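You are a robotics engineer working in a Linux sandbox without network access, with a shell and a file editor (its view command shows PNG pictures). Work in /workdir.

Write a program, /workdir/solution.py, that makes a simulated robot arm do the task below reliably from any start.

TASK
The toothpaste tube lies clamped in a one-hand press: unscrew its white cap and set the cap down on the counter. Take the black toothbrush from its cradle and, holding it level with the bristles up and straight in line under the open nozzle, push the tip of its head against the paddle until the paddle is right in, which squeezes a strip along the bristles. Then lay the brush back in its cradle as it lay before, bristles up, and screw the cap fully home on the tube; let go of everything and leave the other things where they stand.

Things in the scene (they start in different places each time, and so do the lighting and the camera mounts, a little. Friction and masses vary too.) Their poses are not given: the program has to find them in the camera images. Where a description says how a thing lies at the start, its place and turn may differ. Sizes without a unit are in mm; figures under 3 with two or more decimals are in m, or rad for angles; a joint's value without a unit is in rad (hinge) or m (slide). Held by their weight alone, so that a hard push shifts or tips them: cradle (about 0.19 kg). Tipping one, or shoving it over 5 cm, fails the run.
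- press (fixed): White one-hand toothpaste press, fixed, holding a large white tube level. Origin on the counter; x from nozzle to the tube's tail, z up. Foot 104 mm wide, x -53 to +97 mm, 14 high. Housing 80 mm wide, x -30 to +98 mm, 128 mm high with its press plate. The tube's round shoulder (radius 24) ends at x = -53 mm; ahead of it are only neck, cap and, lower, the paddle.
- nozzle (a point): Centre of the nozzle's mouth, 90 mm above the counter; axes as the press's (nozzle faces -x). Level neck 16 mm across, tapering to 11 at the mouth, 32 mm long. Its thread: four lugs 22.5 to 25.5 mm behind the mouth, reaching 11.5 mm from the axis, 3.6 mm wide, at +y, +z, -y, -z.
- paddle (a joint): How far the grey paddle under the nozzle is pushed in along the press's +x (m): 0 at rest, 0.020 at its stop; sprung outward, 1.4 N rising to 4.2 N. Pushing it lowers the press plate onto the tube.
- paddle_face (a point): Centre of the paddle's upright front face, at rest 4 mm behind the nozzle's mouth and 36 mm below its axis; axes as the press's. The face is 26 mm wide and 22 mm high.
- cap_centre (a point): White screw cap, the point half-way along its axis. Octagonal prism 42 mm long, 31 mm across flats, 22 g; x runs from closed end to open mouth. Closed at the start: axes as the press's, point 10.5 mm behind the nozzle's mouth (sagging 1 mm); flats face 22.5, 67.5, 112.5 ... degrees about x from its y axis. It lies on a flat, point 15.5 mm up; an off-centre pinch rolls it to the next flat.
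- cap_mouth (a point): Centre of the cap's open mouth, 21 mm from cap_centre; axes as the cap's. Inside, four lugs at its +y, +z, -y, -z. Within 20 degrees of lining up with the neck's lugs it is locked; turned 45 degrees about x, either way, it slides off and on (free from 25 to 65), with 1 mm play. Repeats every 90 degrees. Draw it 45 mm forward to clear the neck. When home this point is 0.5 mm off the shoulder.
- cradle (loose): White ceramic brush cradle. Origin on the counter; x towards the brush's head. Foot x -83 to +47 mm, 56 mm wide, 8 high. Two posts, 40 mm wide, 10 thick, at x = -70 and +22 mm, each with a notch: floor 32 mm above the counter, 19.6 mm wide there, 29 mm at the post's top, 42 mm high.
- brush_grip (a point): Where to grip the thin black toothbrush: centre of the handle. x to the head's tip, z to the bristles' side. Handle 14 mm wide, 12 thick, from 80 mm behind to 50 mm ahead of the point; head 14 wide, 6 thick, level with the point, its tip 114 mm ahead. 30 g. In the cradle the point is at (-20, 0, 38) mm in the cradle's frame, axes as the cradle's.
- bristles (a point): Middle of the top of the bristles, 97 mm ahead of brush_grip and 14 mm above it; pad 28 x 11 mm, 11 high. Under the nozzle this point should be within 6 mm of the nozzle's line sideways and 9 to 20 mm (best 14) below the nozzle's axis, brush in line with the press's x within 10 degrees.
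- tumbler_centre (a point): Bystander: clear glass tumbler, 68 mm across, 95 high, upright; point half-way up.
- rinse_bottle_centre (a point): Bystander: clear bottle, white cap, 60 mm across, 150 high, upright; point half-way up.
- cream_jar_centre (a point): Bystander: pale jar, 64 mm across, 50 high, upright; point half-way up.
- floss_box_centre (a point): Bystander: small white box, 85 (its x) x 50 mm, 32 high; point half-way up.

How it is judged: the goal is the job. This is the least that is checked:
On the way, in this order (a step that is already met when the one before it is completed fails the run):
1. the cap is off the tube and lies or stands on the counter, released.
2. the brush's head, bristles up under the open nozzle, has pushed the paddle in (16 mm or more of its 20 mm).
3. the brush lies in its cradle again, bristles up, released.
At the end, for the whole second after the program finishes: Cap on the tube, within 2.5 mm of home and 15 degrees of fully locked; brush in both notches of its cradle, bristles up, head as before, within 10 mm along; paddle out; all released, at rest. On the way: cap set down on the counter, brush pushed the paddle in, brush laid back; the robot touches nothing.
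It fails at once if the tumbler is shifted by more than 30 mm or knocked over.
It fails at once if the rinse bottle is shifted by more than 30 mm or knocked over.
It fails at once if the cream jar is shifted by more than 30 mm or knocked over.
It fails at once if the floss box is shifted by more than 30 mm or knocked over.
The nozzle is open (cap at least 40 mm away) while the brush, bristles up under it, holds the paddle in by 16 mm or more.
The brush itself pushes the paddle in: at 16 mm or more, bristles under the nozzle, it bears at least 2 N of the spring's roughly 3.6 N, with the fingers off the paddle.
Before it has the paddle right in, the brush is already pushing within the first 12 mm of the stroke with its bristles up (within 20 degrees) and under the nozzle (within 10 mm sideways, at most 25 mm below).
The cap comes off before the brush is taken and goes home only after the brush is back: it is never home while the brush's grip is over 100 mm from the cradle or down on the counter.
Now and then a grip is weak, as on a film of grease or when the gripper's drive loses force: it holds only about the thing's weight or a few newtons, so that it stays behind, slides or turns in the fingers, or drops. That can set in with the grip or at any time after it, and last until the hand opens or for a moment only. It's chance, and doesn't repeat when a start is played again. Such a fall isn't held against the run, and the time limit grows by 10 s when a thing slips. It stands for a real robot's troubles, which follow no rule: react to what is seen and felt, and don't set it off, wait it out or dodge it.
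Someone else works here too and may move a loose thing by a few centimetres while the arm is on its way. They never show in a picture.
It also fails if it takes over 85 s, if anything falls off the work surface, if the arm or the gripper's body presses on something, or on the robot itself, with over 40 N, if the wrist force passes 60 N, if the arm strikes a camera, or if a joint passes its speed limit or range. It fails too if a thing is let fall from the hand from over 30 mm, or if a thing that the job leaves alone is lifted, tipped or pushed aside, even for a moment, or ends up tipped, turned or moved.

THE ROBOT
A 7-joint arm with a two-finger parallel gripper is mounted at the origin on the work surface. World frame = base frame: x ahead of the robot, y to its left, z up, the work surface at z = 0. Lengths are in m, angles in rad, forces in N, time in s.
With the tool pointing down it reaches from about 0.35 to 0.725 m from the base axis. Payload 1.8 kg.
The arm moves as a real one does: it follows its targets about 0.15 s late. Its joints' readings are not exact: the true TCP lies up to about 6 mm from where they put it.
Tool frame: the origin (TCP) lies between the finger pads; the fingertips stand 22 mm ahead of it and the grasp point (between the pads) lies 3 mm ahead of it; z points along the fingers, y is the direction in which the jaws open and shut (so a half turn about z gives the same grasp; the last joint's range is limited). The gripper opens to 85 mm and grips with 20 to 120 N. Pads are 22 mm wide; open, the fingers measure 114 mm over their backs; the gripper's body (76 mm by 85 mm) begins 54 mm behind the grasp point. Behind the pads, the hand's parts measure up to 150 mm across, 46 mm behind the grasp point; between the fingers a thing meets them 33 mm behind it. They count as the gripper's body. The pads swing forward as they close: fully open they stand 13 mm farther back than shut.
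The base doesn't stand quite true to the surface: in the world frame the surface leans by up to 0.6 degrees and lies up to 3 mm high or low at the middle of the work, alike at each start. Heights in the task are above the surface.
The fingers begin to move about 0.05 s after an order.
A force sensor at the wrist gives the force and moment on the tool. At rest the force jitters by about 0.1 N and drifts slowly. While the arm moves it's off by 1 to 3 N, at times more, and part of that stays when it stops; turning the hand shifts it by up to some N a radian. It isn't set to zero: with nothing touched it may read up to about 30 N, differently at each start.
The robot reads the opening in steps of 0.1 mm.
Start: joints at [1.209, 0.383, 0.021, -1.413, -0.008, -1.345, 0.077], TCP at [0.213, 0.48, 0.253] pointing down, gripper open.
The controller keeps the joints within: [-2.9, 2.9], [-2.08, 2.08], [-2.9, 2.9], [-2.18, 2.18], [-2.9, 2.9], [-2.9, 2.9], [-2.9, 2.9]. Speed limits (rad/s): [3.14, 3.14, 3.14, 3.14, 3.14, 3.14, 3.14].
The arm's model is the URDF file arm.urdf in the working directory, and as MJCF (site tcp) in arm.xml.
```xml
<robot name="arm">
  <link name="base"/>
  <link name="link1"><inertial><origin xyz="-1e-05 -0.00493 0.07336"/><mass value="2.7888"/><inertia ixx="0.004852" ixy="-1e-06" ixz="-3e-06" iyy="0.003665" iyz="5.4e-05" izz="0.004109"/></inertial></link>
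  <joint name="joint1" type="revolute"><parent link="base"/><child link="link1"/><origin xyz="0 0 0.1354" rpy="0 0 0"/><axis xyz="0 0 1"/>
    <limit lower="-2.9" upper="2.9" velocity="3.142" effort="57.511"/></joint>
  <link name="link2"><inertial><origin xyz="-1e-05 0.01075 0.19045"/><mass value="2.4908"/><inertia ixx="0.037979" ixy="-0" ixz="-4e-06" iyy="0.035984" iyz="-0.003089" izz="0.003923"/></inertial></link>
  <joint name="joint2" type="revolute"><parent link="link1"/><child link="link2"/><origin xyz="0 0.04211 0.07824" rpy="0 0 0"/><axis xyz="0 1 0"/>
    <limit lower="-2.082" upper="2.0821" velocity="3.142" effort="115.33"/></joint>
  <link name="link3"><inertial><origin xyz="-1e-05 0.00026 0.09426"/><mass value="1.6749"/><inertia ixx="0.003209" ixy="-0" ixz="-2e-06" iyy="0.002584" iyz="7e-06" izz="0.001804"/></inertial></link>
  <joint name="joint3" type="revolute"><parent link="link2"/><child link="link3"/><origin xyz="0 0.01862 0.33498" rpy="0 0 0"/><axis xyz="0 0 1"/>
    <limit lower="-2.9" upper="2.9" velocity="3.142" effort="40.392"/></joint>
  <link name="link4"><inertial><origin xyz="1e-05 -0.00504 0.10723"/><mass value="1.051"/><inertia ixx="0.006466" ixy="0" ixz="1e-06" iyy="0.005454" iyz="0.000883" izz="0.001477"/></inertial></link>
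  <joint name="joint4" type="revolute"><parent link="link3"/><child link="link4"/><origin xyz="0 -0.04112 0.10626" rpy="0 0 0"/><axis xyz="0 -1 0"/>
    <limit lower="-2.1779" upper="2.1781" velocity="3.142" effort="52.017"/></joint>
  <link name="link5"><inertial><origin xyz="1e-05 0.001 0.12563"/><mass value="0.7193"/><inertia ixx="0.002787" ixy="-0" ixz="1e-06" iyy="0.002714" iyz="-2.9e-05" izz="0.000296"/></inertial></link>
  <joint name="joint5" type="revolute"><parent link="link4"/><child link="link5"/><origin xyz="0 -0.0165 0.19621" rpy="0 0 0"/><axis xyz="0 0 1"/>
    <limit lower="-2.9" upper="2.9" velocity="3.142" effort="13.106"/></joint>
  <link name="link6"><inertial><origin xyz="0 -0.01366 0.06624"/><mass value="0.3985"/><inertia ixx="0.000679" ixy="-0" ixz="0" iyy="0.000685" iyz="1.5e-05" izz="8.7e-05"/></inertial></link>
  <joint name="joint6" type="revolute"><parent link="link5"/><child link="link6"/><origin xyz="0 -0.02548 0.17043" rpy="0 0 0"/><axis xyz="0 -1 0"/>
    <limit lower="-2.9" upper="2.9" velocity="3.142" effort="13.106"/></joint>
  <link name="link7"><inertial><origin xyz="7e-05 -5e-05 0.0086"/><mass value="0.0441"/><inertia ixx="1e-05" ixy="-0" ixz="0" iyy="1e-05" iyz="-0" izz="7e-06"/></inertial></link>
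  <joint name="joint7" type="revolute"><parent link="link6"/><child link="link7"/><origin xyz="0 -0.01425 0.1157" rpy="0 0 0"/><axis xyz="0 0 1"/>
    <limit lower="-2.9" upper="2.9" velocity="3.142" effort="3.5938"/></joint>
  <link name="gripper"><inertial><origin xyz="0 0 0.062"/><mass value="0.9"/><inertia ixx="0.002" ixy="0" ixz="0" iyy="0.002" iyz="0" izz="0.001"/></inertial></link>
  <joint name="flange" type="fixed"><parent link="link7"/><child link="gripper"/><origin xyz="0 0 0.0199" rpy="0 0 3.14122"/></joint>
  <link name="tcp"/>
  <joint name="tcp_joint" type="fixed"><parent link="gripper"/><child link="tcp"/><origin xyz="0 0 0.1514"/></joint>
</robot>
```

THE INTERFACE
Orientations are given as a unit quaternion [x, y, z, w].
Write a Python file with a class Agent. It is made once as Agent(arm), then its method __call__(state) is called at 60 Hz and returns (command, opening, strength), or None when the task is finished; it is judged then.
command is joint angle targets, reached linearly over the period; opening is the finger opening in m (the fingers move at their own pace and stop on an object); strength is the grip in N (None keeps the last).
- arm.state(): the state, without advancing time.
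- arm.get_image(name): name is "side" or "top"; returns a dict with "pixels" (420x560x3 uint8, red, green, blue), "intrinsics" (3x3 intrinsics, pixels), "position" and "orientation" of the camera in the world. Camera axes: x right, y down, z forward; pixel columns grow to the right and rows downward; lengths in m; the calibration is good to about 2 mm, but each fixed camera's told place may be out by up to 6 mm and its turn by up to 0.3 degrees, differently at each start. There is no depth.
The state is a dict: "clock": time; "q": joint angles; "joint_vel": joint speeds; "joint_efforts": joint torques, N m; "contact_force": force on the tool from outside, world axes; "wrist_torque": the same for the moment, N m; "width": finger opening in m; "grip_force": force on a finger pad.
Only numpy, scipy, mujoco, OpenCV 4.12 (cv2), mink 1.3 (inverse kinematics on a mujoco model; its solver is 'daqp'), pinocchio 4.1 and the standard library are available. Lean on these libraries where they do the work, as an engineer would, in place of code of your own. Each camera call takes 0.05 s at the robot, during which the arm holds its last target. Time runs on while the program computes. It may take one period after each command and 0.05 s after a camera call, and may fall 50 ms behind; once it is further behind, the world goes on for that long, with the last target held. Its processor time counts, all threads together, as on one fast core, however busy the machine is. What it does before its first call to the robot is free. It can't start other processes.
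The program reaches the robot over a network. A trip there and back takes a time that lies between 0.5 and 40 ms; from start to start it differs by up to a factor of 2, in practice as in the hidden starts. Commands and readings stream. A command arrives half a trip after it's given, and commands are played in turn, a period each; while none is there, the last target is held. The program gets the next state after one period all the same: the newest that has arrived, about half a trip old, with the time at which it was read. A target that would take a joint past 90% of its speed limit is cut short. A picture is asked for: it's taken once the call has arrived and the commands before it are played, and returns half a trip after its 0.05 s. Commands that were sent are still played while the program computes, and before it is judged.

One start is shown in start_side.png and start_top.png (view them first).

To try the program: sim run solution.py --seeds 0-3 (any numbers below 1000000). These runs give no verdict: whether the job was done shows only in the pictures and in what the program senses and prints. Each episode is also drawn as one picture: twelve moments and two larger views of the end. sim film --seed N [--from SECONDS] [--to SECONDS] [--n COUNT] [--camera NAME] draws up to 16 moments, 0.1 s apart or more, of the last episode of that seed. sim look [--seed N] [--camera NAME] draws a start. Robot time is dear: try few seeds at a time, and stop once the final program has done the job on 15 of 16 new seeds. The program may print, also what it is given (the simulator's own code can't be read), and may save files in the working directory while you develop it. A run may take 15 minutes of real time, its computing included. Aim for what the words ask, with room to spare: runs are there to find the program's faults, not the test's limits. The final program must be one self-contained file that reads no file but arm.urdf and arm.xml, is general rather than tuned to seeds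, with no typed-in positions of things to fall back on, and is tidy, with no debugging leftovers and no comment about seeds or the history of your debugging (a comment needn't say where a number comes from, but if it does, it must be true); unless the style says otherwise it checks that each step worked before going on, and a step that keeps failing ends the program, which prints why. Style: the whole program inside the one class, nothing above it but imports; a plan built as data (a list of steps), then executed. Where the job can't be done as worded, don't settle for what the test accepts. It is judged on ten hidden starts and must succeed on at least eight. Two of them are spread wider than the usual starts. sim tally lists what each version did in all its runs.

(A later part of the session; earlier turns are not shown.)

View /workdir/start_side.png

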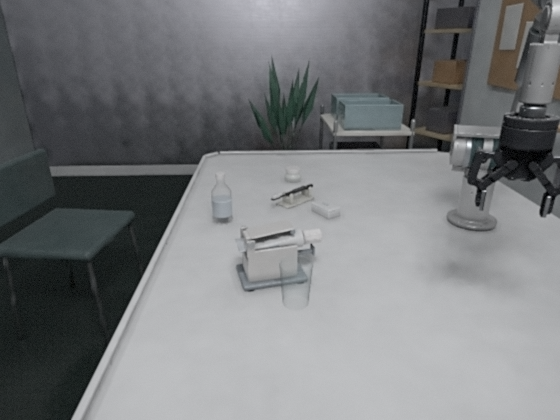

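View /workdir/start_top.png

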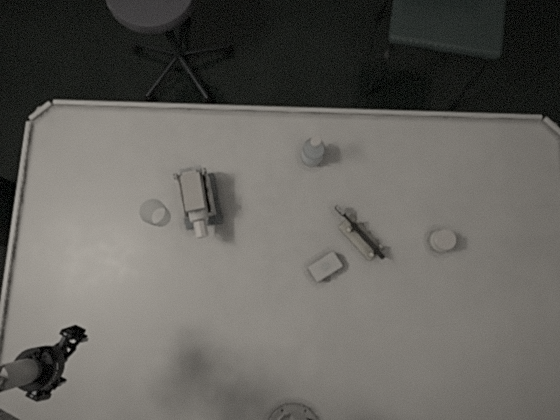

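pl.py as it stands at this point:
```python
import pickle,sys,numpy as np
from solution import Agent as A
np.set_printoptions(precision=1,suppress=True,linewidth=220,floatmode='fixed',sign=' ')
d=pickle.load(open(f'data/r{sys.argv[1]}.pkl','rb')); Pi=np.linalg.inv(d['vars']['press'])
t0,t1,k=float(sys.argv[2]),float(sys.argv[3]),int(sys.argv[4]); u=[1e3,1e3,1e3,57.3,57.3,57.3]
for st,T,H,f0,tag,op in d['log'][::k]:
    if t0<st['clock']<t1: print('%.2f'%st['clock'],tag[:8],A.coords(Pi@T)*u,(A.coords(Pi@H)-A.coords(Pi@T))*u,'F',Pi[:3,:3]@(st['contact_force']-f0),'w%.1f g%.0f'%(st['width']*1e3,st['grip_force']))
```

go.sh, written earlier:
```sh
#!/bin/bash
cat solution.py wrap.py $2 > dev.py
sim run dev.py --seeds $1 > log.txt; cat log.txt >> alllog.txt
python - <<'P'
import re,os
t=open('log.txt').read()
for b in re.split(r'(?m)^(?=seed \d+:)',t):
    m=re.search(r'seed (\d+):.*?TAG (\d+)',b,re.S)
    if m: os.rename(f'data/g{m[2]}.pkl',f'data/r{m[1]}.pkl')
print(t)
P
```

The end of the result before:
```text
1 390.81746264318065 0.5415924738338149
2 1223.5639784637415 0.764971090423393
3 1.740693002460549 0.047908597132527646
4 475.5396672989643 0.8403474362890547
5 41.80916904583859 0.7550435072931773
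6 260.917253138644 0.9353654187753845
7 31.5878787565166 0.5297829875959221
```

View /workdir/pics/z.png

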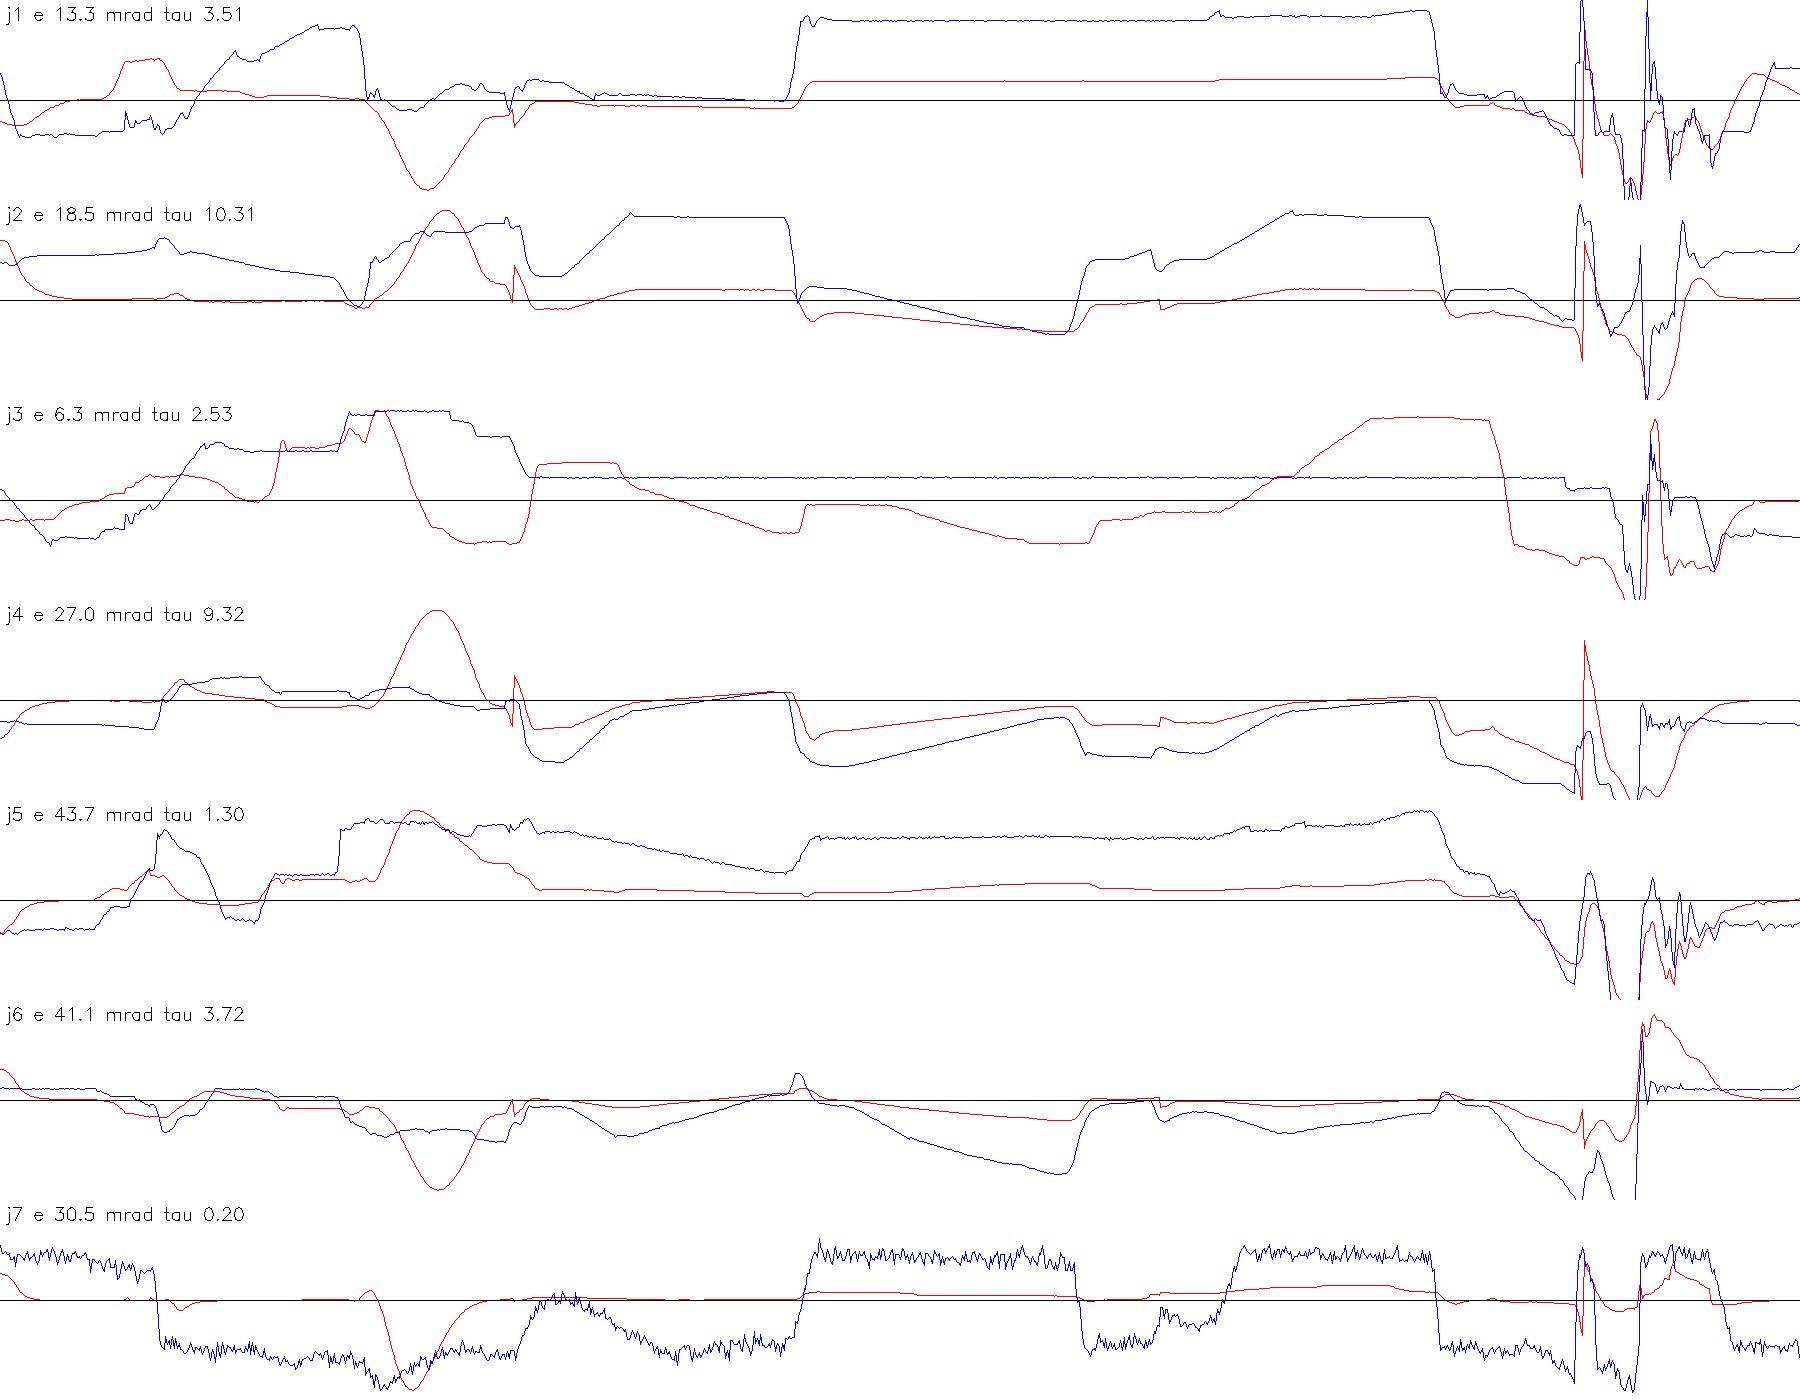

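```bash
cd /workdir; cat > x2.py <<'E'

class Agent(Agent):
    def comply(self, axes=(0,1,1), want=(0,0,0)):
        R=self.press[:3,:3]
        f=self.force()@R-want
        ex=f-np.clip(f,-.5,.5)
        c=self.coords(self.target)
        c[:3]+=R@(np.clip(ex*axes*[2e-3,1.5e-3,.8e-3],-.02,.02))*self.DT
        c[3:5]+=2.5*self.DT*(self.coords(self.press)-self.coords(self.hand))[3:5]
        self.target=self.pose(*c)
    def relax(self,T):
        for _ in range(int(T*60)): self.comply((1,1,1)); yield
    def twist(self, angle):
        grip = self.pose(*self.CAP_GRIP)
        for step in np.diff(self.ease(np.linspace(0, 1, 80))) * angle:
            self.target = self.target @ np.linalg.inv(grip) @ self.pose(roll=step) @ grip
            self.comply([1, 1, 1])
            yield
    def loc(self): return np.linalg.inv(self.press@self.pose(*self.CAP_HOME))@self.hand@np.linalg.inv(self.pose(*self.CAP_GRIP))
    def slide(self,goal,speed,limit,T=4):
        sg=np.sign(goal-self.loc()[0,3])
        for _ in range(int(T*60)):
            if sg*(goal-self.loc()[0,3])<0: return True
            f=-sg*self.force()@self.press[:3,0]
            if f>limit: return False
            self.target[:3,3]+=self.press[:3,0]*sg*speed*self.DT
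            self.comply(); yield
        return False
    def execute(self):
        P=self.pose
        self.ik.update(self.state["q"])
        self.target = self.hand.copy()
        top, side = yield from self.look(2)
        cells = list(itertools.product((.5,.6,.7), np.arange(-.35,.36,.1)))
        hits = self.search("press", [top], [P(x,y,0,a) for x,y in cells for a in np.radians(np.arange(-42,43,6))], .05, .004, 4)
        s, self.press = self.best("press",[top],[hits[0][1]@P(0,dy,0,a) for dy in(-.002,.002) for a in(-.04,0,.04)])
        sb, self.brush = self.find_brush(top, .038)
        yield
        park = self.press@P(-.15,0,0); 
        park[:2,3]*=max(1,.375/np.linalg.norm(park[:2,3]))
        self.opening=0
        yield from self.move(P(z=.2)@park, P(z=self.TIP+.012)@park)
        yield from self.settle()
        self.note('touch z')
        hit = yield from self.probe([0,0,-1],.025,.012,4)
        dz=hit[2,3]-self.TIP
        self.recalibrate([0,0,dz])
        front=self.press@P(-.0955-.011-.016,0,.09+.012)
        yield from self.move(P(z=.1)@park,front)
        yield from self.settle()
        self.note('touch x',dz)
        hit = yield from self.probe(self.press[:3,0],.04,.025,4)
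        dx=(np.linalg.inv(self.press)@hit)[0,3]+.011+.095
        self.recalibrate(self.press[:3,0]*dx)
        self.note('grip cap',dx)
        self.opening=.06
        G=P(*self.CAP_GRIP)
        at=lambda roll,x=0,z=0:self.press@P(*self.CAP_HOME)@P(x,0,z,roll=roll)@G
        yield from self.move(self.target@P(-.008), self.target@P(-.008,0,.045),at(-self.TWIST,0,.05),at(-self.TWIST,0,-.001))
        yield from self.settle()
        self.note('close')
        for _ in self.grip(40): self.comply((0,1,0)); yield
        yield from self.relax(.5)
        self.note('gripped',self.loc(),self.state['width'])
        for k in range(2):
            yield from self.twist(2*self.TWIST); yield from self.relax(.6)
            self.note('turned',self.loc())
            r=yield from self.slide(-.04,.02,12)
            self.note('pulled',r,self.loc())
            if not r: return
            yield from self.settle()
            r=yield from self.slide(.01,.02,8)
            self.note('pushed',r,self.loc())
            yield from self.relax(.5)
            yield from self.twist(-2*self.TWIST); yield from self.relax(.5)
            self.note('locked',r,self.loc())
            r=yield from self.slide(-.005,.02,6)
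            self.note('tugged',r,self.loc())
            yield from self.relax(.8)
E
./go.sh 0-1 x2.py; python pl.py 0 5 23 8
```

```text
seed 0: ran (14.27 s, 1.12 s of it while the program computed)
  peaks (forces smoothed over 0.04 s; joint_speed as a share of its limit): {'wrist_N': 14.97, 'joint_speed': 0.36}
  printed:
    3.8 touch z
    5.9 touch x 0.0029
    6.7 grip cap -0.0023
    8.7 close
    10.2 gripped [0.6, -6.0, -0.6, 0.1, -0.1, -22.9] 0.0314
    12.1 turned [-3.3, -6.8, -0.4, -0.4, 0.1, 22.3]
    13.0 pulled False [-5.0, -7.4, -0.3, -0.1, -0.9, 22.8]
    TAG 35706913
seed 1: ran (33.84 s, 1.08 s of it while the program computed)
  peaks (forces smoothed over 0.04 s; joint_speed as a share of its limit): {'wrist_N': 13.55, 'joint_speed': 0.81}
  printed:
    4.3 touch z
    6.6 touch x 0.0004
    7.6 grip cap -0.0013
    9.8 close
    11.3 gripped [-2.1, -10.0, 3.5, -0.1, 0.0, -23.3] 0.0315
    13.2 turned [-0.3, -12.9, 5.2, 0.1, -0.4, 22.5]
    15.4 pulled True [-40.1, -16.2, 3.6, 0.1, -0.1, 22.5]
    17.7 pushed False [-26.3, -17.6, 4.0, -0.1, 1.0, 22.3]
    20.1 locked False [-16.7, -9.9, 5.8, 0.9, 0.3, -22.3]
    20.9 tugged False [-7.1, -10.6, 5.6, -0.4, 0.1, -22.4]
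    23.6 turned [-6.8, -12.7, 4.2, -0.3, -0.0, 22.3]
    25.4 pulled True [-40.2, -14.4, 5.5, -0.1, -0.0, 22.5]
    28.6 pushed False [0.6, -15.0, 5.1, -0.0, 0.8, 22.7]
    30.9 locked False [0.0, -9.8, 5.2, 0.7, 0.3, -22.2]
    31.7 tugged False [-2.5, -9.7, 5.6, 0.5, -0.4, -22.7]
    TAG 33871325
seed 0 drawn, picture: /workdir/pics/film_32_0.png
seed 1 drawn, picture: /workdir/pics/film_32_1.png
2 run

5.10 touch z [-147.7    0.0   76.2    0.0    0.0    0.0] [ -3.3  -3.2 -37.0  -0.1   0.6  -0.5] F [-1.7 -0.1 -2.0] w0.0 g0
5.23 touch z [-145.9    0.0   94.6    0.0    0.0    0.0] [ -3.4  -1.4 -28.9  -0.0   0.3  -0.2] F [ 1.0 -1.0  0.1] w0.0 g0
5.37 touch z [-133.8    0.0   99.6    0.0    0.0    0.0] [-14.2  -1.0 -13.3  -0.0   0.3  -0.2] F [-0.8  0.1  0.9] w0.0 g0
5.50 touch z [-121.8    0.0  101.7    0.0    0.0    0.0] [-16.4  -0.7  -4.3  -0.0   0.2  -0.1] F [-1.4 -1.1  1.1] w0.0 g0
5.63 touch z [-120.2    0.0  102.0    0.0    0.0    0.0] [-3.5 -0.5 -0.1 -0.1 -0.2  0.2] F [-1.0  0.4  0.3] w0.0 g0
5.77 touch z [-120.2    0.0  102.0    0.0    0.0    0.0] [ 1.9 -2.9  0.4 -0.3 -0.2 -0.0] F [ 1.5 -0.8  0.7] w0.0 g0
5.90 touch z [-120.2    0.0  102.0    0.0    0.0    0.0] [-0.5  0.6  0.2  0.0 -0.0  0.1] F [ 0.5 -0.8  0.9] w0.0 g0
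6.03 touch x [-116.9    0.0  102.0    0.0    0.0    0.0] [-3.1 -0.2  0.2  0.1 -0.0 -0.1] F [-0.4  0.5 -0.1] w0.0 g0
6.17 touch x [-113.5    0.0  102.0    0.0    0.0    0.0] [-4.6  0.3  0.0  0.0  0.1  0.0] F [-1.0  0.6 -0.1] w0.0 g0
6.30 touch x [-110.2    0.0  102.0    0.0    0.0    0.0] [-5.5  1.5 -0.0  0.2  0.1  0.0] F [-1.0  0.2 -0.4] w0.0 g0
6.43 touch x [-106.9    0.0  102.0    0.0    0.0    0.0] [-4.6  0.6  0.0  0.1 -0.0 -0.0] F [-1.0  0.3 -0.5] w0.0 g0
6.57 touch x [-103.5    0.0  102.0    0.0    0.0    0.0] [-4.4  0.3 -0.0  0.0  0.0 -0.0] F [-1.1 -0.0 -0.5] w0.0 g0
6.70 touch x [-100.2    0.0  102.0    0.0    0.0    0.0] [-5.8  0.1 -0.1 -0.1  0.3 -0.0] F [-1.5  0.8  0.9] w0.0 g1
6.83 grip cap [-108.4    0.0  102.0    0.0    0.0    0.0] [ 2.4  2.2 -0.2 -0.3  0.6  0.4] F [-2.9  2.5  4.2] w4.8 g2
6.97 grip cap [-113.8    0.0  103.2    0.0    0.0    0.0] [ 7.4  1.0 -2.7  0.0  0.1 -0.0] F [-1.6  1.7 -0.4] w24.5 g0
7.10 grip cap [-114.2    0.0  116.2    0.0    0.0    0.0] [  4.9  -2.2 -14.0  -0.1  -0.1  -0.2] F [-1.3  1.0 -0.4] w44.5 g0
7.23 grip cap [-114.1    0.0  136.4    0.0    0.0   -0.1] [  1.6  -2.2 -24.8  -0.1  -0.0  -0.1] F [-1.2  2.0 -1.7] w59.9 g0
7.37 grip cap [-110.8    0.4  146.9   -0.0    0.0   -2.2] [ -4.3  -1.8 -16.5   0.1   0.1   1.8] F [-0.1  1.1  0.3] w60.0 g0
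7.50 grip cap [-101.8    1.5  148.1   -0.0    0.0   -7.8] [-10.7  -2.2  -2.8   0.0   0.0   5.9] F [-2.0  0.7  0.8] w60.0 g0
7.63 grip cap [-90.4   2.8 149.1   0.0   0.0 -15.0] [-12.7  -3.6   1.0  -0.2  -0.0   8.6] F [-1.9  0.3 -0.9] w60.0 g0
7.77 grip cap [-81.7   3.8 149.1   0.0   0.0 -20.5] [-10.6  -2.2   1.6  -0.2   0.0   7.7] F [-1.7  1.2 -0.3] w60.0 g0
7.90 grip cap [-78.6   4.2 137.1   0.0   0.0 -22.5] [-6.6  1.5 12.8  0.2 -0.0  4.1] F [-0.7  1.8  1.1] w60.0 g0
8.03 grip cap [-78.5   4.2 115.1   0.0   0.0 -22.5] [-2.0  1.7 25.5  0.1 -0.1  1.2] F [ 0.2  0.1 -0.3] w60.0 g0
8.17 grip cap [-78.5   4.2 100.7   0.0   0.0 -22.5] [ 0.3  2.3 21.9  0.0 -0.2  0.6] F [-1.3  0.2  0.3] w60.0 g0
8.30 grip cap [-78.5   4.2  99.2   0.0   0.0 -22.5] [-0.1  1.2  6.3 -0.1  0.0  0.3] F [ 0.1  0.2 -1.0] w60.0 g0
8.43 grip cap [-78.5   4.2  99.2   0.0   0.0 -22.5] [ 0.1  0.8  1.5  0.0 -0.0  0.1] F [-0.9  0.0 -0.5] w60.0 g0
8.57 grip cap [-78.5   4.2  99.2   0.0   0.0 -22.5] [ 0.2  0.5  0.7  0.0 -0.1  0.1] F [-0.4  0.6 -0.5] w60.0 g0
8.70 close [-78.5   4.2  99.2  -0.0   0.0 -22.5] [-0.1  0.4  0.4  0.0 -0.0  0.1] F [-0.2  0.2  0.2] w60.0 g0
8.83 close [-78.5   4.2  99.2  -0.0   0.0 -22.5] [-0.1  0.4  0.2  0.0 -0.0  0.0] F [-0.3  0.4  0.1] w54.9 g0
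8.97 close [-78.5   4.2  99.2  -0.0   0.0 -22.5] [-0.0  0.3  0.1  0.0 -0.0  0.0] F [-0.2  0.1  0.4] w48.2 g0
9.10 close [-78.5   4.1  99.2  -0.0   0.0 -22.5] [ 0.5 -1.1  0.7  0.0 -0.1 -0.2] F [-1.4 -1.3  1.3] w41.5 g1
9.23 close [-78.5   3.9  99.2   0.1   0.0 -22.5] [ 0.8 -4.3  0.7 -0.5  0.2 -0.4] F [-2.0 -1.7  1.0] w34.9 g1
9.37 close [-78.5   3.5  99.2   0.2  -0.1 -22.5] [ 0.8 -4.7  0.8 -0.6  0.2 -0.5] F [-2.9 -2.4  3.9] w32.1 g20
9.50 close [-78.5   3.0  99.2   0.3  -0.1 -22.5] [ 0.8 -4.4  0.3 -0.5  0.2 -0.6] F [-4.6 -3.6  6.7] w31.4 g40
9.63 close [-78.5   2.5  99.2   0.3  -0.1 -22.5] [ 0.8 -4.0  0.2 -0.4  0.2 -0.7] F [-4.4 -2.9  9.8] w31.4 g40
9.77 close [-79.0   2.0  99.6   0.3  -0.1 -22.5] [ 1.2 -3.5 -0.3 -0.3  0.1 -0.7] F [-4.5 -2.9  9.8] w31.4 g40
9.90 close [-79.9   1.5 100.6   0.3  -0.1 -22.5] [ 2.1 -3.2 -1.2 -0.2  0.0 -0.7] F [-3.4 -2.2  8.0] w31.4 g40
10.03 close [-80.4   1.3 101.2   0.2  -0.1 -22.5] [ 2.5 -3.0 -1.8 -0.1 -0.1 -0.5] F [-1.6 -1.1  5.7] w31.4 g40
10.17 close [-80.5   1.2 101.7   0.2  -0.0 -22.5] [ 2.6 -3.0 -2.2 -0.1 -0.1 -0.4] F [-0.7 -0.6  3.9] w31.4 g40
10.30 gripped [-80.5   1.0 101.9   0.2   0.0 -22.3] [ 2.6 -2.6 -2.3 -0.1 -0.2 -0.5] F [ 0.4 -2.4  1.4] w31.3 g40
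10.43 gripped [-80.5   0.3 102.0   0.1   0.1 -20.6] [ 2.1 -1.5 -1.8  0.0 -0.2 -2.0] F [ 0.9 -3.0 -0.2] w31.3 g40
10.57 gripped [-80.3  -1.2 102.3   0.1   0.1 -16.4] [-0.2 -0.4 -1.4  0.1  0.0 -4.9] F [ 1.1 -3.9 -0.8] w31.3 g40
10.70 gripped [-80.1  -3.1 102.5   0.0   0.0  -9.8] [-0.8  0.7 -1.1  0.2  0.2 -7.8] F [ 1.5 -3.7  0.4] w31.3 g40
10.83 gripped [-80.1  -5.4 102.7  -0.1  -0.0  -1.6] [-1.1  1.7 -1.2  0.3  0.3 -9.9] F [-0.1 -3.5 -1.3] w31.3 g40
10.97 gripped [-80.0  -7.5 102.5  -0.1  -0.1   6.8] [ -1.4   2.0  -0.9   0.4   0.4 -10.5] F [ 0.5 -1.3 -1.6] w31.3 g40
11.10 gripped [-80.0  -9.1 102.2  -0.2  -0.2  14.2] [-1.7  1.9 -0.5  0.5  0.4 -9.6] F [ 0.4 -1.9 -2.2] w31.3 g40
11.23 gripped [-80.1 -10.1 101.7  -0.3  -0.3  19.3] [-1.7  1.2 -0.4  0.6  0.3 -7.3] F [-0.8  0.7 -1.9] w31.3 g40
11.37 gripped [-80.1 -10.5 101.3  -0.4  -0.2  21.9] [-1.8  0.0 -0.9  0.7  0.1 -4.5] F [-0.1  0.9 -3.5] w31.3 g40
11.50 gripped [-80.1 -10.4 100.9  -0.6  -0.2  22.5] [-1.8 -0.7 -1.0  1.0 -0.2 -2.1] F [ 0.1  1.7 -3.6] w31.3 g40
11.63 gripped [-80.1 -10.3 100.7  -0.7  -0.0  22.5] [-1.8 -0.8 -1.1  1.1 -0.3 -1.0] F [-0.6  0.1 -1.2] w31.3 g41
11.77 gripped [-80.3 -10.3 100.6  -0.7   0.1  22.5] [-1.6 -0.7 -0.9  0.7 -0.2 -0.6] F [-1.4 -0.6 -2.3] w31.3 g41
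11.90 gripped [-80.6 -10.4 100.3  -0.7   0.1  22.5] [-1.3 -0.6 -0.5  0.4 -0.1 -0.4] F [-1.6 -0.8 -3.2] w31.3 g41
12.03 gripped [-81.0 -10.5 100.0  -0.6   0.0  22.5] [-0.9 -0.5 -0.2  0.2  0.0 -0.3] F [-2.5 -1.4 -3.6] w31.3 g41
12.17 turned [-82.3 -10.7  99.7  -0.4   0.0  22.5] [ 0.5 -0.2  0.1  0.0  0.1 -0.2] F [-3.0 -1.7 -2.8] w31.3 g41
12.30 turned [-85.0 -10.9  99.6  -0.3  -0.0  22.5] [ 3.1  0.0  0.0 -0.2  0.0 -0.0] F [-2.6 -1.3 -1.2] w31.3 g41
12.43 turned [-87.6 -10.9  99.4  -0.1   0.0  22.5] [ 5.6 -0.2  0.3 -0.4 -0.3  0.1] F [ 1.2  1.4 -3.9] w31.3 g41
12.57 turned [-90.3 -10.5  98.9   0.1   0.2  22.5] [ 8.1 -0.8  0.9 -0.6 -0.7  0.2] F [ 5.8  4.5 -6.9] w31.3 g40
12.70 turned [-93.0  -9.5  98.1   0.1   0.4  22.5] [10.6 -2.2  1.7 -0.2 -1.3  0.3] F [ 9.2  5.4 -8.2] w31.3 g40
12.83 turned [-95.6  -8.4  97.3   0.1   0.7  22.5] [12.9 -3.3  2.5 -0.1 -1.7  0.2] F [11.0  5.8 -7.3] w31.3 g41
12.97 pulled [-98.0  -7.5  96.8   0.1   1.0  22.5] [14.3 -4.2  3.0 -0.2 -1.9  0.3] F [12.2  5.8 -6.0] w31.3 g41
```

```bash
cd /workdir; python pl.py 1 13 19.5 6;  python pl.py 1 23.5 29 6
```

```text
13.06 gripped [-78.5 -17.4 105.9   0.1  -0.4  22.5] [-1.4  0.4 -0.7  0.1  0.2 -0.1] F [-1.2 -3.3 -2.4] w31.5 g39
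13.16 gripped [-78.6 -17.8 105.8   0.0  -0.4  22.5] [-0.6  0.7 -0.5  0.1  0.0  0.0] F [-1.3 -3.0 -2.8] w31.5 g39
13.26 turned [-79.6 -18.2 105.6  -0.0  -0.3  22.5] [ 0.9  1.0 -0.3  0.1 -0.1  0.1] F [-0.8 -2.6 -3.2] w31.5 g39
13.36 turned [-81.6 -18.5 105.4  -0.0  -0.2  22.5] [ 3.3  1.3 -0.0  0.1 -0.2  0.1] F [-0.8 -2.7 -3.1] w31.5 g39
13.46 turned [-83.6 -18.8 105.2  -0.0  -0.1  22.5] [ 5.2  1.6  0.2 -0.0 -0.4  0.2] F [-0.4 -2.3 -3.2] w31.5 g39
13.56 turned [-85.6 -19.0 105.0  -0.0   0.1  22.5] [ 6.7  1.5  0.5 -0.1 -0.6  0.2] F [-0.3 -1.4 -1.7] w31.5 g39
13.66 turned [-87.6 -19.1 104.9   0.0   0.2  22.5] [ 7.8  2.0 -0.0 -0.1 -0.8  0.4] F [ 1.2 -2.5 -1.8] w31.5 g39
13.76 turned [-89.6 -19.4 104.8  -0.0   0.3  22.5] [ 7.0  2.0 -0.7  0.3 -0.8  0.4] F [ 1.2 -2.6 -0.2] w31.5 g39
13.86 turned [-91.6 -19.6 104.8  -0.1   0.4  22.5] [ 5.7  1.9 -0.8  0.7 -0.6  0.3] F [ 0.4 -1.7 -1.8] w31.5 g39
13.96 turned [-93.6 -19.7 104.7  -0.2   0.4  22.5] [ 5.6  2.0 -0.7  0.6 -0.4  0.3] F [-0.1 -0.5 -1.0] w31.5 g39
14.06 turned [-95.6 -19.9 104.7  -0.3   0.4  22.5] [ 6.0  2.3 -0.6  0.6 -0.1  0.2] F [-0.0 -1.4 -1.4] w31.5 g39
14.16 turned [-97.6 -19.9 104.6  -0.4   0.3  22.5] [ 5.7  2.0 -0.4  0.5 -0.1  0.2] F [ 0.6 -0.7 -0.9] w31.5 g39
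14.26 turned [-99.6 -20.0 104.6  -0.3   0.2  22.5] [ 5.0  1.5 -0.1  0.2 -0.0  0.2] F [-0.2 -1.0 -0.8] w31.5 g39
14.36 turned [-101.6  -20.1  104.5   -0.3    0.2   22.5] [ 4.7  1.0  0.0  0.0 -0.0  0.1] F [-0.3 -0.8 -1.2] w31.5 g39
14.46 turned [-103.6  -20.1  104.4   -0.2    0.2   22.5] [ 4.5  0.8  0.2 -0.0 -0.1  0.1] F [ 0.1  0.2 -1.8] w31.5 g39
14.56 turned [-105.6  -20.1  104.3   -0.2    0.1   22.5] [ 4.5  0.8  0.2 -0.1 -0.1  0.1] F [ 0.2  0.2 -1.6] w31.5 g39
14.66 turned [-107.6  -20.1  104.3   -0.1    0.1   22.5] [ 4.6  0.8  0.2 -0.1 -0.1  0.1] F [ 0.6 -0.3 -1.0] w31.5 g39
14.76 turned [-109.6  -20.1  104.2   -0.1    0.1   22.5] [ 3.3 -0.3 -0.0  0.0  0.1 -0.1] F [ 0.9 -1.3 -2.1] w31.5 g39
14.86 turned [-111.6  -20.2  104.1   -0.1    0.0   22.5] [ 1.9 -0.9 -0.0 -0.1  0.2 -0.1] F [ 0.1 -1.0 -1.2] w31.5 g39
14.96 turned [-113.6  -20.4  104.0   -0.0   -0.0   22.5] [ 0.9 -1.5 -0.0 -0.2  0.3 -0.1] F [-0.8 -1.5 -2.1] w31.5 g39
15.06 turned [-115.6  -20.5  103.9    0.1   -0.1   22.5] [ 1.1 -1.3  0.1 -0.3  0.2 -0.1] F [-0.1 -1.0 -1.8] w31.5 g39
15.16 turned [-117.6  -20.7  103.8    0.1   -0.1   22.5] [ 1.8 -0.8  0.1 -0.2  0.1 -0.0] F [-0.3 -1.3 -1.8] w31.5 g39
15.26 turned [-119.6  -20.8  103.7    0.1   -0.1   22.5] [ 2.7 -0.3  0.2 -0.1  0.0 -0.0] F [-0.1 -1.0 -2.3] w31.5 g39
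15.36 turned [-121.6  -20.9  103.5    0.1   -0.1   22.5] [ 3.5  0.2  0.3 -0.0 -0.0 -0.0] F [-0.1 -1.7 -2.0] w31.5 g39
15.46 pulled [-122.3  -21.0  103.5    0.1   -0.1   22.5] [ 2.9  0.7  0.2  0.1 -0.0  0.0] F [-0.3 -1.3 -1.9] w31.5 g39
15.56 pulled [-122.3  -21.0  103.5    0.1   -0.1   22.5] [ 2.0  0.9  0.1  0.1 -0.0  0.0] F [-0.2 -1.3 -2.0] w31.5 g39
15.66 pulled [-122.3  -21.0  103.5    0.1   -0.1   22.5] [ 1.2  0.7  0.0  0.1  0.0 -0.0] F [-0.4 -1.1 -2.2] w31.5 g39
15.76 pulled [-122.3  -21.0  103.5    0.1   -0.1   22.5] [ 0.8  0.5  0.0  0.1  0.0 -0.0] F [-0.2 -0.9 -2.4] w31.5 g39
15.86 pulled [-122.3  -21.0  103.5    0.1   -0.1   22.5] [ 0.6  0.4 -0.0  0.1 -0.0  0.0] F [-0.5 -1.0 -2.1] w31.5 g39
15.96 pulled [-120.6  -21.0  103.5    0.1   -0.0   22.5] [-1.5  0.1 -0.0  0.0 -0.0 -0.0] F [-0.1 -0.0  0.3] w31.5 g39
16.06 pulled [-118.6  -21.0  103.5    0.0   -0.0   22.5] [-3.5  0.1 -0.0  0.1 -0.0 -0.0] F [-0.3 -0.3 -0.2] w31.5 g39
16.16 pulled [-116.6  -21.0  103.5    0.0   -0.0   22.5] [-5.4  0.1  0.1 -0.1  0.1 -0.0] F [-0.3  0.4  0.0] w31.5 g39
16.26 pulled [-114.6  -20.9  103.5    0.1   -0.0   22.5] [-5.8 -0.7  1.7 -0.2 -0.0 -0.1] F [ 0.2  0.3  0.6] w31.5 g39
16.36 pulled [-112.6  -20.9  103.5    0.1   -0.0   22.5] [-5.6 -1.1  1.8 -0.2 -0.1 -0.1] F [-0.2  0.2  0.2] w31.5 g39
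16.46 pulled [-110.6  -20.9  103.5    0.1   -0.0   22.5] [-5.2 -0.9  1.1 -0.2 -0.0 -0.1] F [-0.1 -0.0 -0.1] w31.5 g39
16.56 pulled [-108.6  -20.9  103.5    0.1    0.0   22.5] [-4.2 -0.4  0.6 -0.1 -0.0 -0.1] F [-0.1 -0.0 -0.4] w31.5 g39
16.66 pulled [-106.6  -20.9  103.5    0.1    0.0   22.5] [-3.4  0.1  0.3  0.0 -0.0 -0.0] F [-0.4 -0.2  0.4] w31.5 g39
16.76 pulled [-104.6  -20.9  103.5    0.1    0.0   22.5] [-2.6  0.7  0.1  0.2  0.0 -0.0] F [-0.3  0.1  0.5] w31.5 g39
16.86 pulled [-102.6  -20.9  103.5    0.0    0.0   22.5] [-3.1  0.7  0.2  0.2  0.1  0.0] F [-0.5  0.6  0.7] w31.5 g39
16.96 pulled [-100.6  -20.9  103.6   -0.0   -0.0   22.5] [-4.7 -0.0  0.1  0.2  0.3 -0.0] F [-1.3  0.9  2.6] w31.5 g39
17.06 pulled [-98.6 -20.8 103.7  -0.1  -0.1  22.5] [-6.7 -0.4  0.2  0.2  0.6  0.1] F [-1.7  1.3  1.5] w31.5 g39
17.16 pulled [-96.6 -20.5 103.8  -0.1  -0.3  22.5] [-8.6 -1.0  0.1  0.1  0.7  0.1] F [-3.2  3.7  2.5] w31.5 g39
17.26 pulled [-94.6 -19.9 104.0  -0.1  -0.4  22.5] [-10.3  -1.8  -0.2   0.1   1.0   0.1] F [-5.7  4.4  3.1] w31.5 g39
17.36 pulled [-92.6 -19.2 104.2  -0.1  -0.6  22.5] [-12.2  -2.5  -0.3   0.2   1.4   0.0] F [-6.6  4.7  3.3] w31.5 g39
17.46 pulled [-90.6 -18.5 104.4  -0.1  -0.8  22.5] [-14.1  -3.2  -0.4   0.1   1.7  -0.0] F [-6.7  5.3  3.1] w31.5 g39
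17.56 pulled [-88.6 -17.8 104.6  -0.1  -1.0  22.5] [-16.1  -3.9  -0.4  -0.1   1.9  -0.0] F [-6.8  5.3  2.3] w31.5 g39
17.66 pulled [-86.6 -17.1 104.7  -0.0  -1.3  22.5] [-18.1  -4.6  -0.5  -0.1   2.2  -0.1] F [-7.5  5.0  2.4] w31.5 g39
17.76 pushed [-85.8 -16.4 104.9  -0.0  -1.5  22.5] [-18.8  -5.3  -0.7  -0.1   2.5  -0.2] F [-8.5  5.4  3.0] w31.5 g39
17.86 pushed [-87.6 -15.6 105.1   0.0  -1.8  22.5] [-17.0  -6.2  -1.0  -0.1   2.8  -0.2] F [-9.4  6.2  3.8] w31.5 g39
17.96 pushed [-89.5 -14.7 105.5   0.0  -2.0  22.5] [-15.0  -7.2  -1.6   0.1   2.9  -0.3] F [-10.5   6.6   5.3] w31.5 g39
18.06 pushed [-91.4 -13.9 105.8  -0.0  -2.2  22.5] [-13.2  -7.8  -2.2   0.1   2.7  -0.4] F [-8.9  4.8  4.7] w31.5 g39
18.16 pushed [-92.9 -13.5 106.1  -0.0  -2.3  22.5] [-11.9  -8.1  -2.5   0.0   2.4  -0.6] F [-7.3  2.4  3.3] w31.5 g39
18.26 pushed [-94.0 -13.3 106.3  -0.0  -2.2  22.5] [-10.7  -7.6  -2.6  -0.1   1.9  -0.6] F [-5.3  1.5  2.6] w31.5 g39
18.36 pushed [-94.7 -13.1 106.4   0.1  -2.0  22.1] [-4.1 -6.6 -2.8 -0.7  0.4 -0.1] F [-0.5 -0.7  0.6] w31.5 g40
18.46 pushed [-94.6 -13.2 106.6   0.2  -1.6  20.6] [ 2.2 -3.2 -2.4 -0.4 -0.1  1.1] F [ 0.0 -3.7  0.4] w31.5 g40
18.56 pushed [-94.6 -13.0 106.8   0.3  -1.1  17.7] [-0.5 -3.1 -1.9 -0.9 -0.7  3.7] F [ 0.2 -1.3  0.7] w31.5 g40
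18.66 pushed [-94.8 -12.3 107.1   0.4  -0.8  13.3] [-1.3 -2.7 -2.1 -0.9 -0.6  6.3] F [ 1.4 -0.3  0.4] w31.5 g40
18.76 pushed [-94.8 -11.4 107.3   0.5  -0.5   7.8] [-1.2 -3.1 -1.9 -0.8 -0.4  8.5] F [-0.2 -0.4  1.1] w31.5 g40
18.86 pushed [-94.8 -10.2 107.4   0.6  -0.3   1.6] [-0.8 -3.3 -1.7 -0.9 -0.4 10.1] F [-0.4 -0.2  1.4] w31.5 g40
18.96 pushed [-94.9  -9.1 107.4   0.7  -0.2  -4.8] [ 0.3 -3.0 -1.3 -1.1 -0.5 10.9] F [-0.2 -1.2  0.0] w31.5 g40
19.06 pushed [-94.9  -8.1 107.3   0.8  -0.0 -10.7] [ 0.6 -2.4 -1.1 -1.3 -0.5 10.8] F [-0.8 -1.4 -0.5] w31.5 g40
19.16 pushed [-95.0  -7.3 107.0   0.9   0.1 -15.7] [ 0.5 -1.5 -1.0 -1.5 -0.5  9.7] F [-1.5 -1.8 -0.2] w31.5 g40
19.26 pushed [-95.0  -6.8 106.8   1.1   0.2 -19.3] [ 0.2 -0.6 -0.8 -1.6 -0.6  7.9] F [ 0.6 -1.9  0.3] w31.5 g40
19.36 pushed [-95.0  -6.6 106.7   1.2   0.3 -21.5] [-0.1  0.4 -0.9 -1.5 -0.5  5.6] F [ 0.4 -1.7 -0.4] w31.5 g40
19.46 pushed [-95.0  -6.6 106.6   1.2   0.3 -22.4] [-0.4  1.3 -1.1 -1.4 -0.6  3.3] F [ 0.5 -2.0  0.3] w31.5 g40
23.56 tugged [-85.3 -16.4 104.0  -0.2  -0.0  22.5] [-0.1 -0.4  0.4 -0.1 -0.0 -0.2] F [ 1.2 -2.8  2.8] w31.4 g41
23.66 turned [-86.9 -16.8 104.2  -0.1  -0.0  22.5] [ 1.6 -0.1  0.2 -0.1 -0.0 -0.2] F [ 1.1 -2.9  3.2] w31.4 g41
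23.76 turned [-88.9 -17.1 104.4  -0.1  -0.0  22.5] [ 3.4  0.3 -0.0 -0.1 -0.1 -0.1] F [ 1.6 -2.9  2.7] w31.4 g41
23.86 turned [-90.9 -17.4 104.5  -0.0   0.0  22.5] [ 4.4  0.4 -0.1 -0.1 -0.2  0.0] F [ 0.7 -1.3  1.7] w31.4 g41
23.96 turned [-92.9 -17.6 104.6  -0.0   0.1  22.5] [ 5.9  0.7 -0.4 -0.1 -0.4  0.2] F [ 1.8 -2.5  3.0] w31.4 g41
24.06 turned [-94.9 -18.0 105.0   0.0   0.2  22.5] [ 5.6  0.8 -1.2 -0.2 -0.4  0.2] F [ 1.6 -3.3  4.8] w31.4 g42
24.16 turned [-96.9 -18.3 105.3   0.1   0.2  22.5] [ 4.9  1.2 -1.5 -0.1 -0.3  0.3] F [ 1.2 -2.5  4.6] w31.4 g41
24.26 turned [-98.9 -18.6 105.6   0.1   0.2  22.5] [ 4.0  1.5 -1.8 -0.0 -0.0  0.3] F [ 1.1 -1.6  3.3] w31.4 g41
24.36 turned [-100.9  -18.7  105.6    0.0    0.1   22.5] [ 3.7  1.7 -2.1 -0.0  0.1  0.3] F [ 0.8 -1.1  0.5] w31.4 g41
24.46 turned [-102.9  -18.7  105.6    0.0    0.1   22.5] [ 3.4  1.5 -1.7  0.1  0.2  0.3] F [ 0.2 -0.3  0.4] w31.4 g41
24.56 turned [-104.9  -18.7  105.6   -0.0    0.0   22.5] [ 3.8  1.3 -1.1  0.1  0.2  0.2] F [-0.2  0.1  0.1] w31.4 g41
24.66 turned [-106.9  -18.7  105.6   -0.0   -0.0   22.5] [ 4.5  1.3 -0.5  0.2  0.1  0.1] F [ 0.5  0.4 -0.1] w31.4 g41
24.76 turned [-108.9  -18.7  105.6   -0.1   -0.0   22.5] [ 4.9  1.3 -0.3  0.2  0.0  0.1] F [ 1.0  0.2 -0.2] w31.4 g41
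24.86 turned [-110.9  -18.7  105.6   -0.1   -0.0   22.5] [ 5.3  1.4 -0.1  0.2 -0.0  0.1] F [ 0.6 -0.1  0.5] w31.4 g41
24.96 turned [-112.9  -18.7  105.6   -0.1   -0.0   22.5] [ 4.1  0.6 -0.1  0.2  0.0 -0.0] F [ 0.3 -0.4 -0.5] w31.4 g41
25.06 turned [-114.9  -18.7  105.6   -0.1   -0.0   22.5] [ 3.7  0.2 -0.0  0.0 -0.0  0.0] F [ 0.3  0.0  0.3] w31.4 g41
25.16 turned [-116.9  -18.7  105.6   -0.1   -0.0   22.5] [ 3.3 -0.0 -0.0 -0.0 -0.0  0.0] F [ 0.7 -0.1  0.4] w31.4 g41
25.26 turned [-118.9  -18.7  105.6   -0.1   -0.0   22.5] [ 3.4 -0.0 -0.0 -0.1 -0.0  0.0] F [ 0.4 -0.0  0.5] w31.4 g41
25.36 turned [-120.9  -18.7  105.7   -0.0   -0.0   22.5] [ 3.5  0.0  0.0 -0.0 -0.0  0.0] F [ 0.4  0.2 -0.0] w31.4 g41
25.46 pulled [-121.9  -18.7  105.7   -0.0    0.0   22.5] [ 2.6  0.1  0.0 -0.0 -0.0  0.0] F [ 0.1 -0.1  0.2] w31.4 g41
25.56 pulled [-121.9  -18.7  105.7   -0.0    0.0   22.5] [ 0.8  0.1  0.0  0.0  0.0 -0.0] F [ 0.3 -0.2 -0.1] w31.4 g41
25.66 pulled [-121.9  -18.7  105.7   -0.0    0.0   22.5] [ 0.1 -0.1  0.0 -0.0 -0.0  0.0] F [ 0.3 -0.1  0.2] w31.4 g41
25.76 pulled [-120.3  -18.7  105.7   -0.0    0.0   22.5] [-1.7 -0.1  0.0 -0.0 -0.0  0.0] F [ 0.0  0.2 -0.1] w31.4 g41
25.86 pulled [-118.3  -18.7  105.7   -0.0    0.0   22.5] [-3.6  0.0  0.0 -0.0 -0.0  0.0] F [ 0.1  0.3  0.1] w31.4 g41
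25.96 pulled [-116.3  -18.7  105.7    0.0    0.0   22.5] [-5.3  0.2  0.1 -0.1  0.0  0.0] F [-0.1  0.3  0.2] w31.4 g41
26.06 pulled [-114.3  -18.7  105.7    0.0   -0.0   22.5] [-5.6 -0.5  1.7 -0.2  0.0 -0.1] F [ 0.8 -0.6  0.5] w31.4 g41
26.16 pulled [-112.3  -18.7  105.7    0.1    0.0   22.5] [-5.0 -0.7  1.7 -0.2 -0.0 -0.1] F [-0.6 -0.2 -0.1] w31.4 g41
26.26 pulled [-110.3  -18.7  105.7    0.1    0.0   22.5] [-4.3 -0.3  1.1 -0.1 -0.0 -0.1] F [ 0.2 -0.3 -0.2] w31.4 g41
26.36 pulled [-108.3  -18.7  105.7    0.1    0.0   22.5] [-3.6  0.0  0.6 -0.0 -0.0 -0.1] F [-0.3  0.0 -0.2] w31.4 g41
26.46 pulled [-106.3  -18.7  105.7    0.0    0.0   22.5] [-3.0  0.4  0.3  0.1 -0.0 -0.0] F [-0.3  0.6 -0.2] w31.4 g41
26.56 pulled [-104.3  -18.7  105.7    0.0    0.0   22.5] [-3.0  0.4  0.1  0.1  0.0 -0.0] F [-0.7 -0.0 -0.5] w31.4 g41
26.66 pulled [-102.3  -18.7  105.7   -0.0    0.0   22.5] [-3.4  0.1  0.0  0.1  0.0 -0.0] F [-0.3  0.1  0.3] w31.4 g41
26.76 pulled [-100.3  -18.7  105.7   -0.0   -0.0   22.5] [-3.4  0.1 -0.0  0.0  0.0 -0.0] F [-0.5 -0.0  0.4] w31.4 g41
26.86 pulled [-98.3 -18.7 105.7  -0.0  -0.0  22.5] [-3.4  0.1 -0.0  0.0  0.0 -0.0] F [-0.6  0.2  0.4] w31.4 g41
26.96 pulled [-96.3 -18.7 105.7  -0.0  -0.0  22.5] [-3.5 -0.0 -0.0  0.0  0.0 -0.0] F [-0.6  0.4  0.4] w31.4 g41
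27.06 pulled [-94.3 -18.7 105.7  -0.0  -0.0  22.5] [-3.5 -0.1 -0.0 -0.0  0.0 -0.0] F [-0.3  0.7  0.3] w31.4 g41
27.16 pulled [-92.3 -18.7 105.7  -0.0  -0.0  22.5] [-3.5 -0.1 -0.0 -0.0  0.0 -0.0] F [-0.1 -0.1  0.2] w31.4 g41
27.26 pulled [-90.3 -18.7 105.7  -0.0  -0.0  22.5] [-3.5  0.0 -0.0 -0.0  0.0  0.0] F [-0.5  0.1  0.3] w31.4 g41
27.36 pulled [-88.3 -18.7 105.7   0.0  -0.0  22.5] [-3.5  0.0 -0.0 -0.0  0.0  0.0] F [-0.7  0.2 -0.2] w31.4 g41
27.46 pulled [-86.3 -18.7 105.7   0.0  -0.0  22.5] [-3.5 -0.0 -0.0 -0.0  0.0  0.0] F [-0.7  0.6 -0.6] w31.4 g41
27.56 pulled [-84.3 -18.7 105.7   0.0  -0.0  22.5] [-3.5 -0.0 -0.1 -0.0  0.0  0.0] F [-0.2  0.0  0.0] w31.4 g41
27.66 pulled [-82.3 -18.7 105.7   0.0  -0.0  22.5] [-3.5 -0.0 -0.0 -0.0  0.0 -0.0] F [-0.4 -0.0 -0.2] w31.4 g41
27.76 pulled [-80.3 -18.7 105.7   0.0  -0.0  22.5] [-3.4  0.0 -0.0 -0.0 -0.0  0.0] F [-0.7  0.3  0.1] w31.4 g41
27.86 pulled [-78.3 -18.7 105.7   0.0  -0.0  22.5] [-3.5 -0.0  0.0 -0.0  0.0 -0.0] F [-0.3  0.6  0.0] w31.4 g41
27.96 pulled [-76.3 -18.7 105.7   0.0  -0.0  22.5] [-3.5 -0.1 -0.0 -0.0  0.0 -0.0] F [-0.4  0.4  0.3] w31.4 g41
28.06 pulled [-74.3 -18.7 105.7   0.0  -0.0  22.5] [-3.8 -0.1 -0.0  0.1  0.0 -0.0] F [-0.9  0.7 -0.1] w31.4 g41
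28.16 pulled [-72.3 -18.5 105.7  -0.1  -0.0  22.5] [-5.7 -0.6 -0.3  0.7  0.2 -0.1] F [-1.7  2.1  0.1] w31.4 g41
28.26 pulled [-70.3 -18.4 105.7  -0.3  -0.1  22.5] [-7.6 -0.7 -0.2  0.7  0.7 -0.0] F [-2.8  1.5 -0.7] w31.4 g41
28.36 pulled [-68.3 -18.0 105.7  -0.3  -0.3  22.5] [-9.6 -1.2 -0.3  0.3  0.8  0.2] F [-4.6  4.1 -0.2] w31.4 g41
28.46 pulled [-66.3 -17.4 105.7  -0.3  -0.4  22.5] [-11.5  -1.9  -0.3   0.3   1.1   0.2] F [-6.6  5.1  0.9] w31.4 g41
28.56 pushed [-64.9 -16.6 105.7  -0.3  -0.6  22.5] [-12.9  -2.6  -0.4   0.3   1.4   0.2] F [-8.1  5.7  1.6] w31.4 g41
28.66 pushed [-66.4 -15.8 105.8  -0.3  -0.8  22.5] [-11.3  -3.4  -0.5   0.2   1.7   0.1] F [-8.2  6.0  0.6] w31.4 g40
28.76 pushed [-68.0 -14.9 105.8  -0.3  -1.0  22.5] [-9.7 -4.3 -0.5  0.1  1.8  0.1] F [-8.8  6.8  2.0] w31.4 g40
28.86 pushed [-69.5 -14.1 106.1  -0.2  -1.2  22.5] [-8.3 -5.1 -1.4  0.0  1.7  0.1] F [-7.2  5.0  3.8] w31.4 g41
28.96 pushed [-70.7 -13.6 106.3  -0.2  -1.3  22.5] [-7.2 -5.5 -1.7 -0.0  1.4 -0.1] F [-5.7  3.0  2.6] w31.4 g41
```

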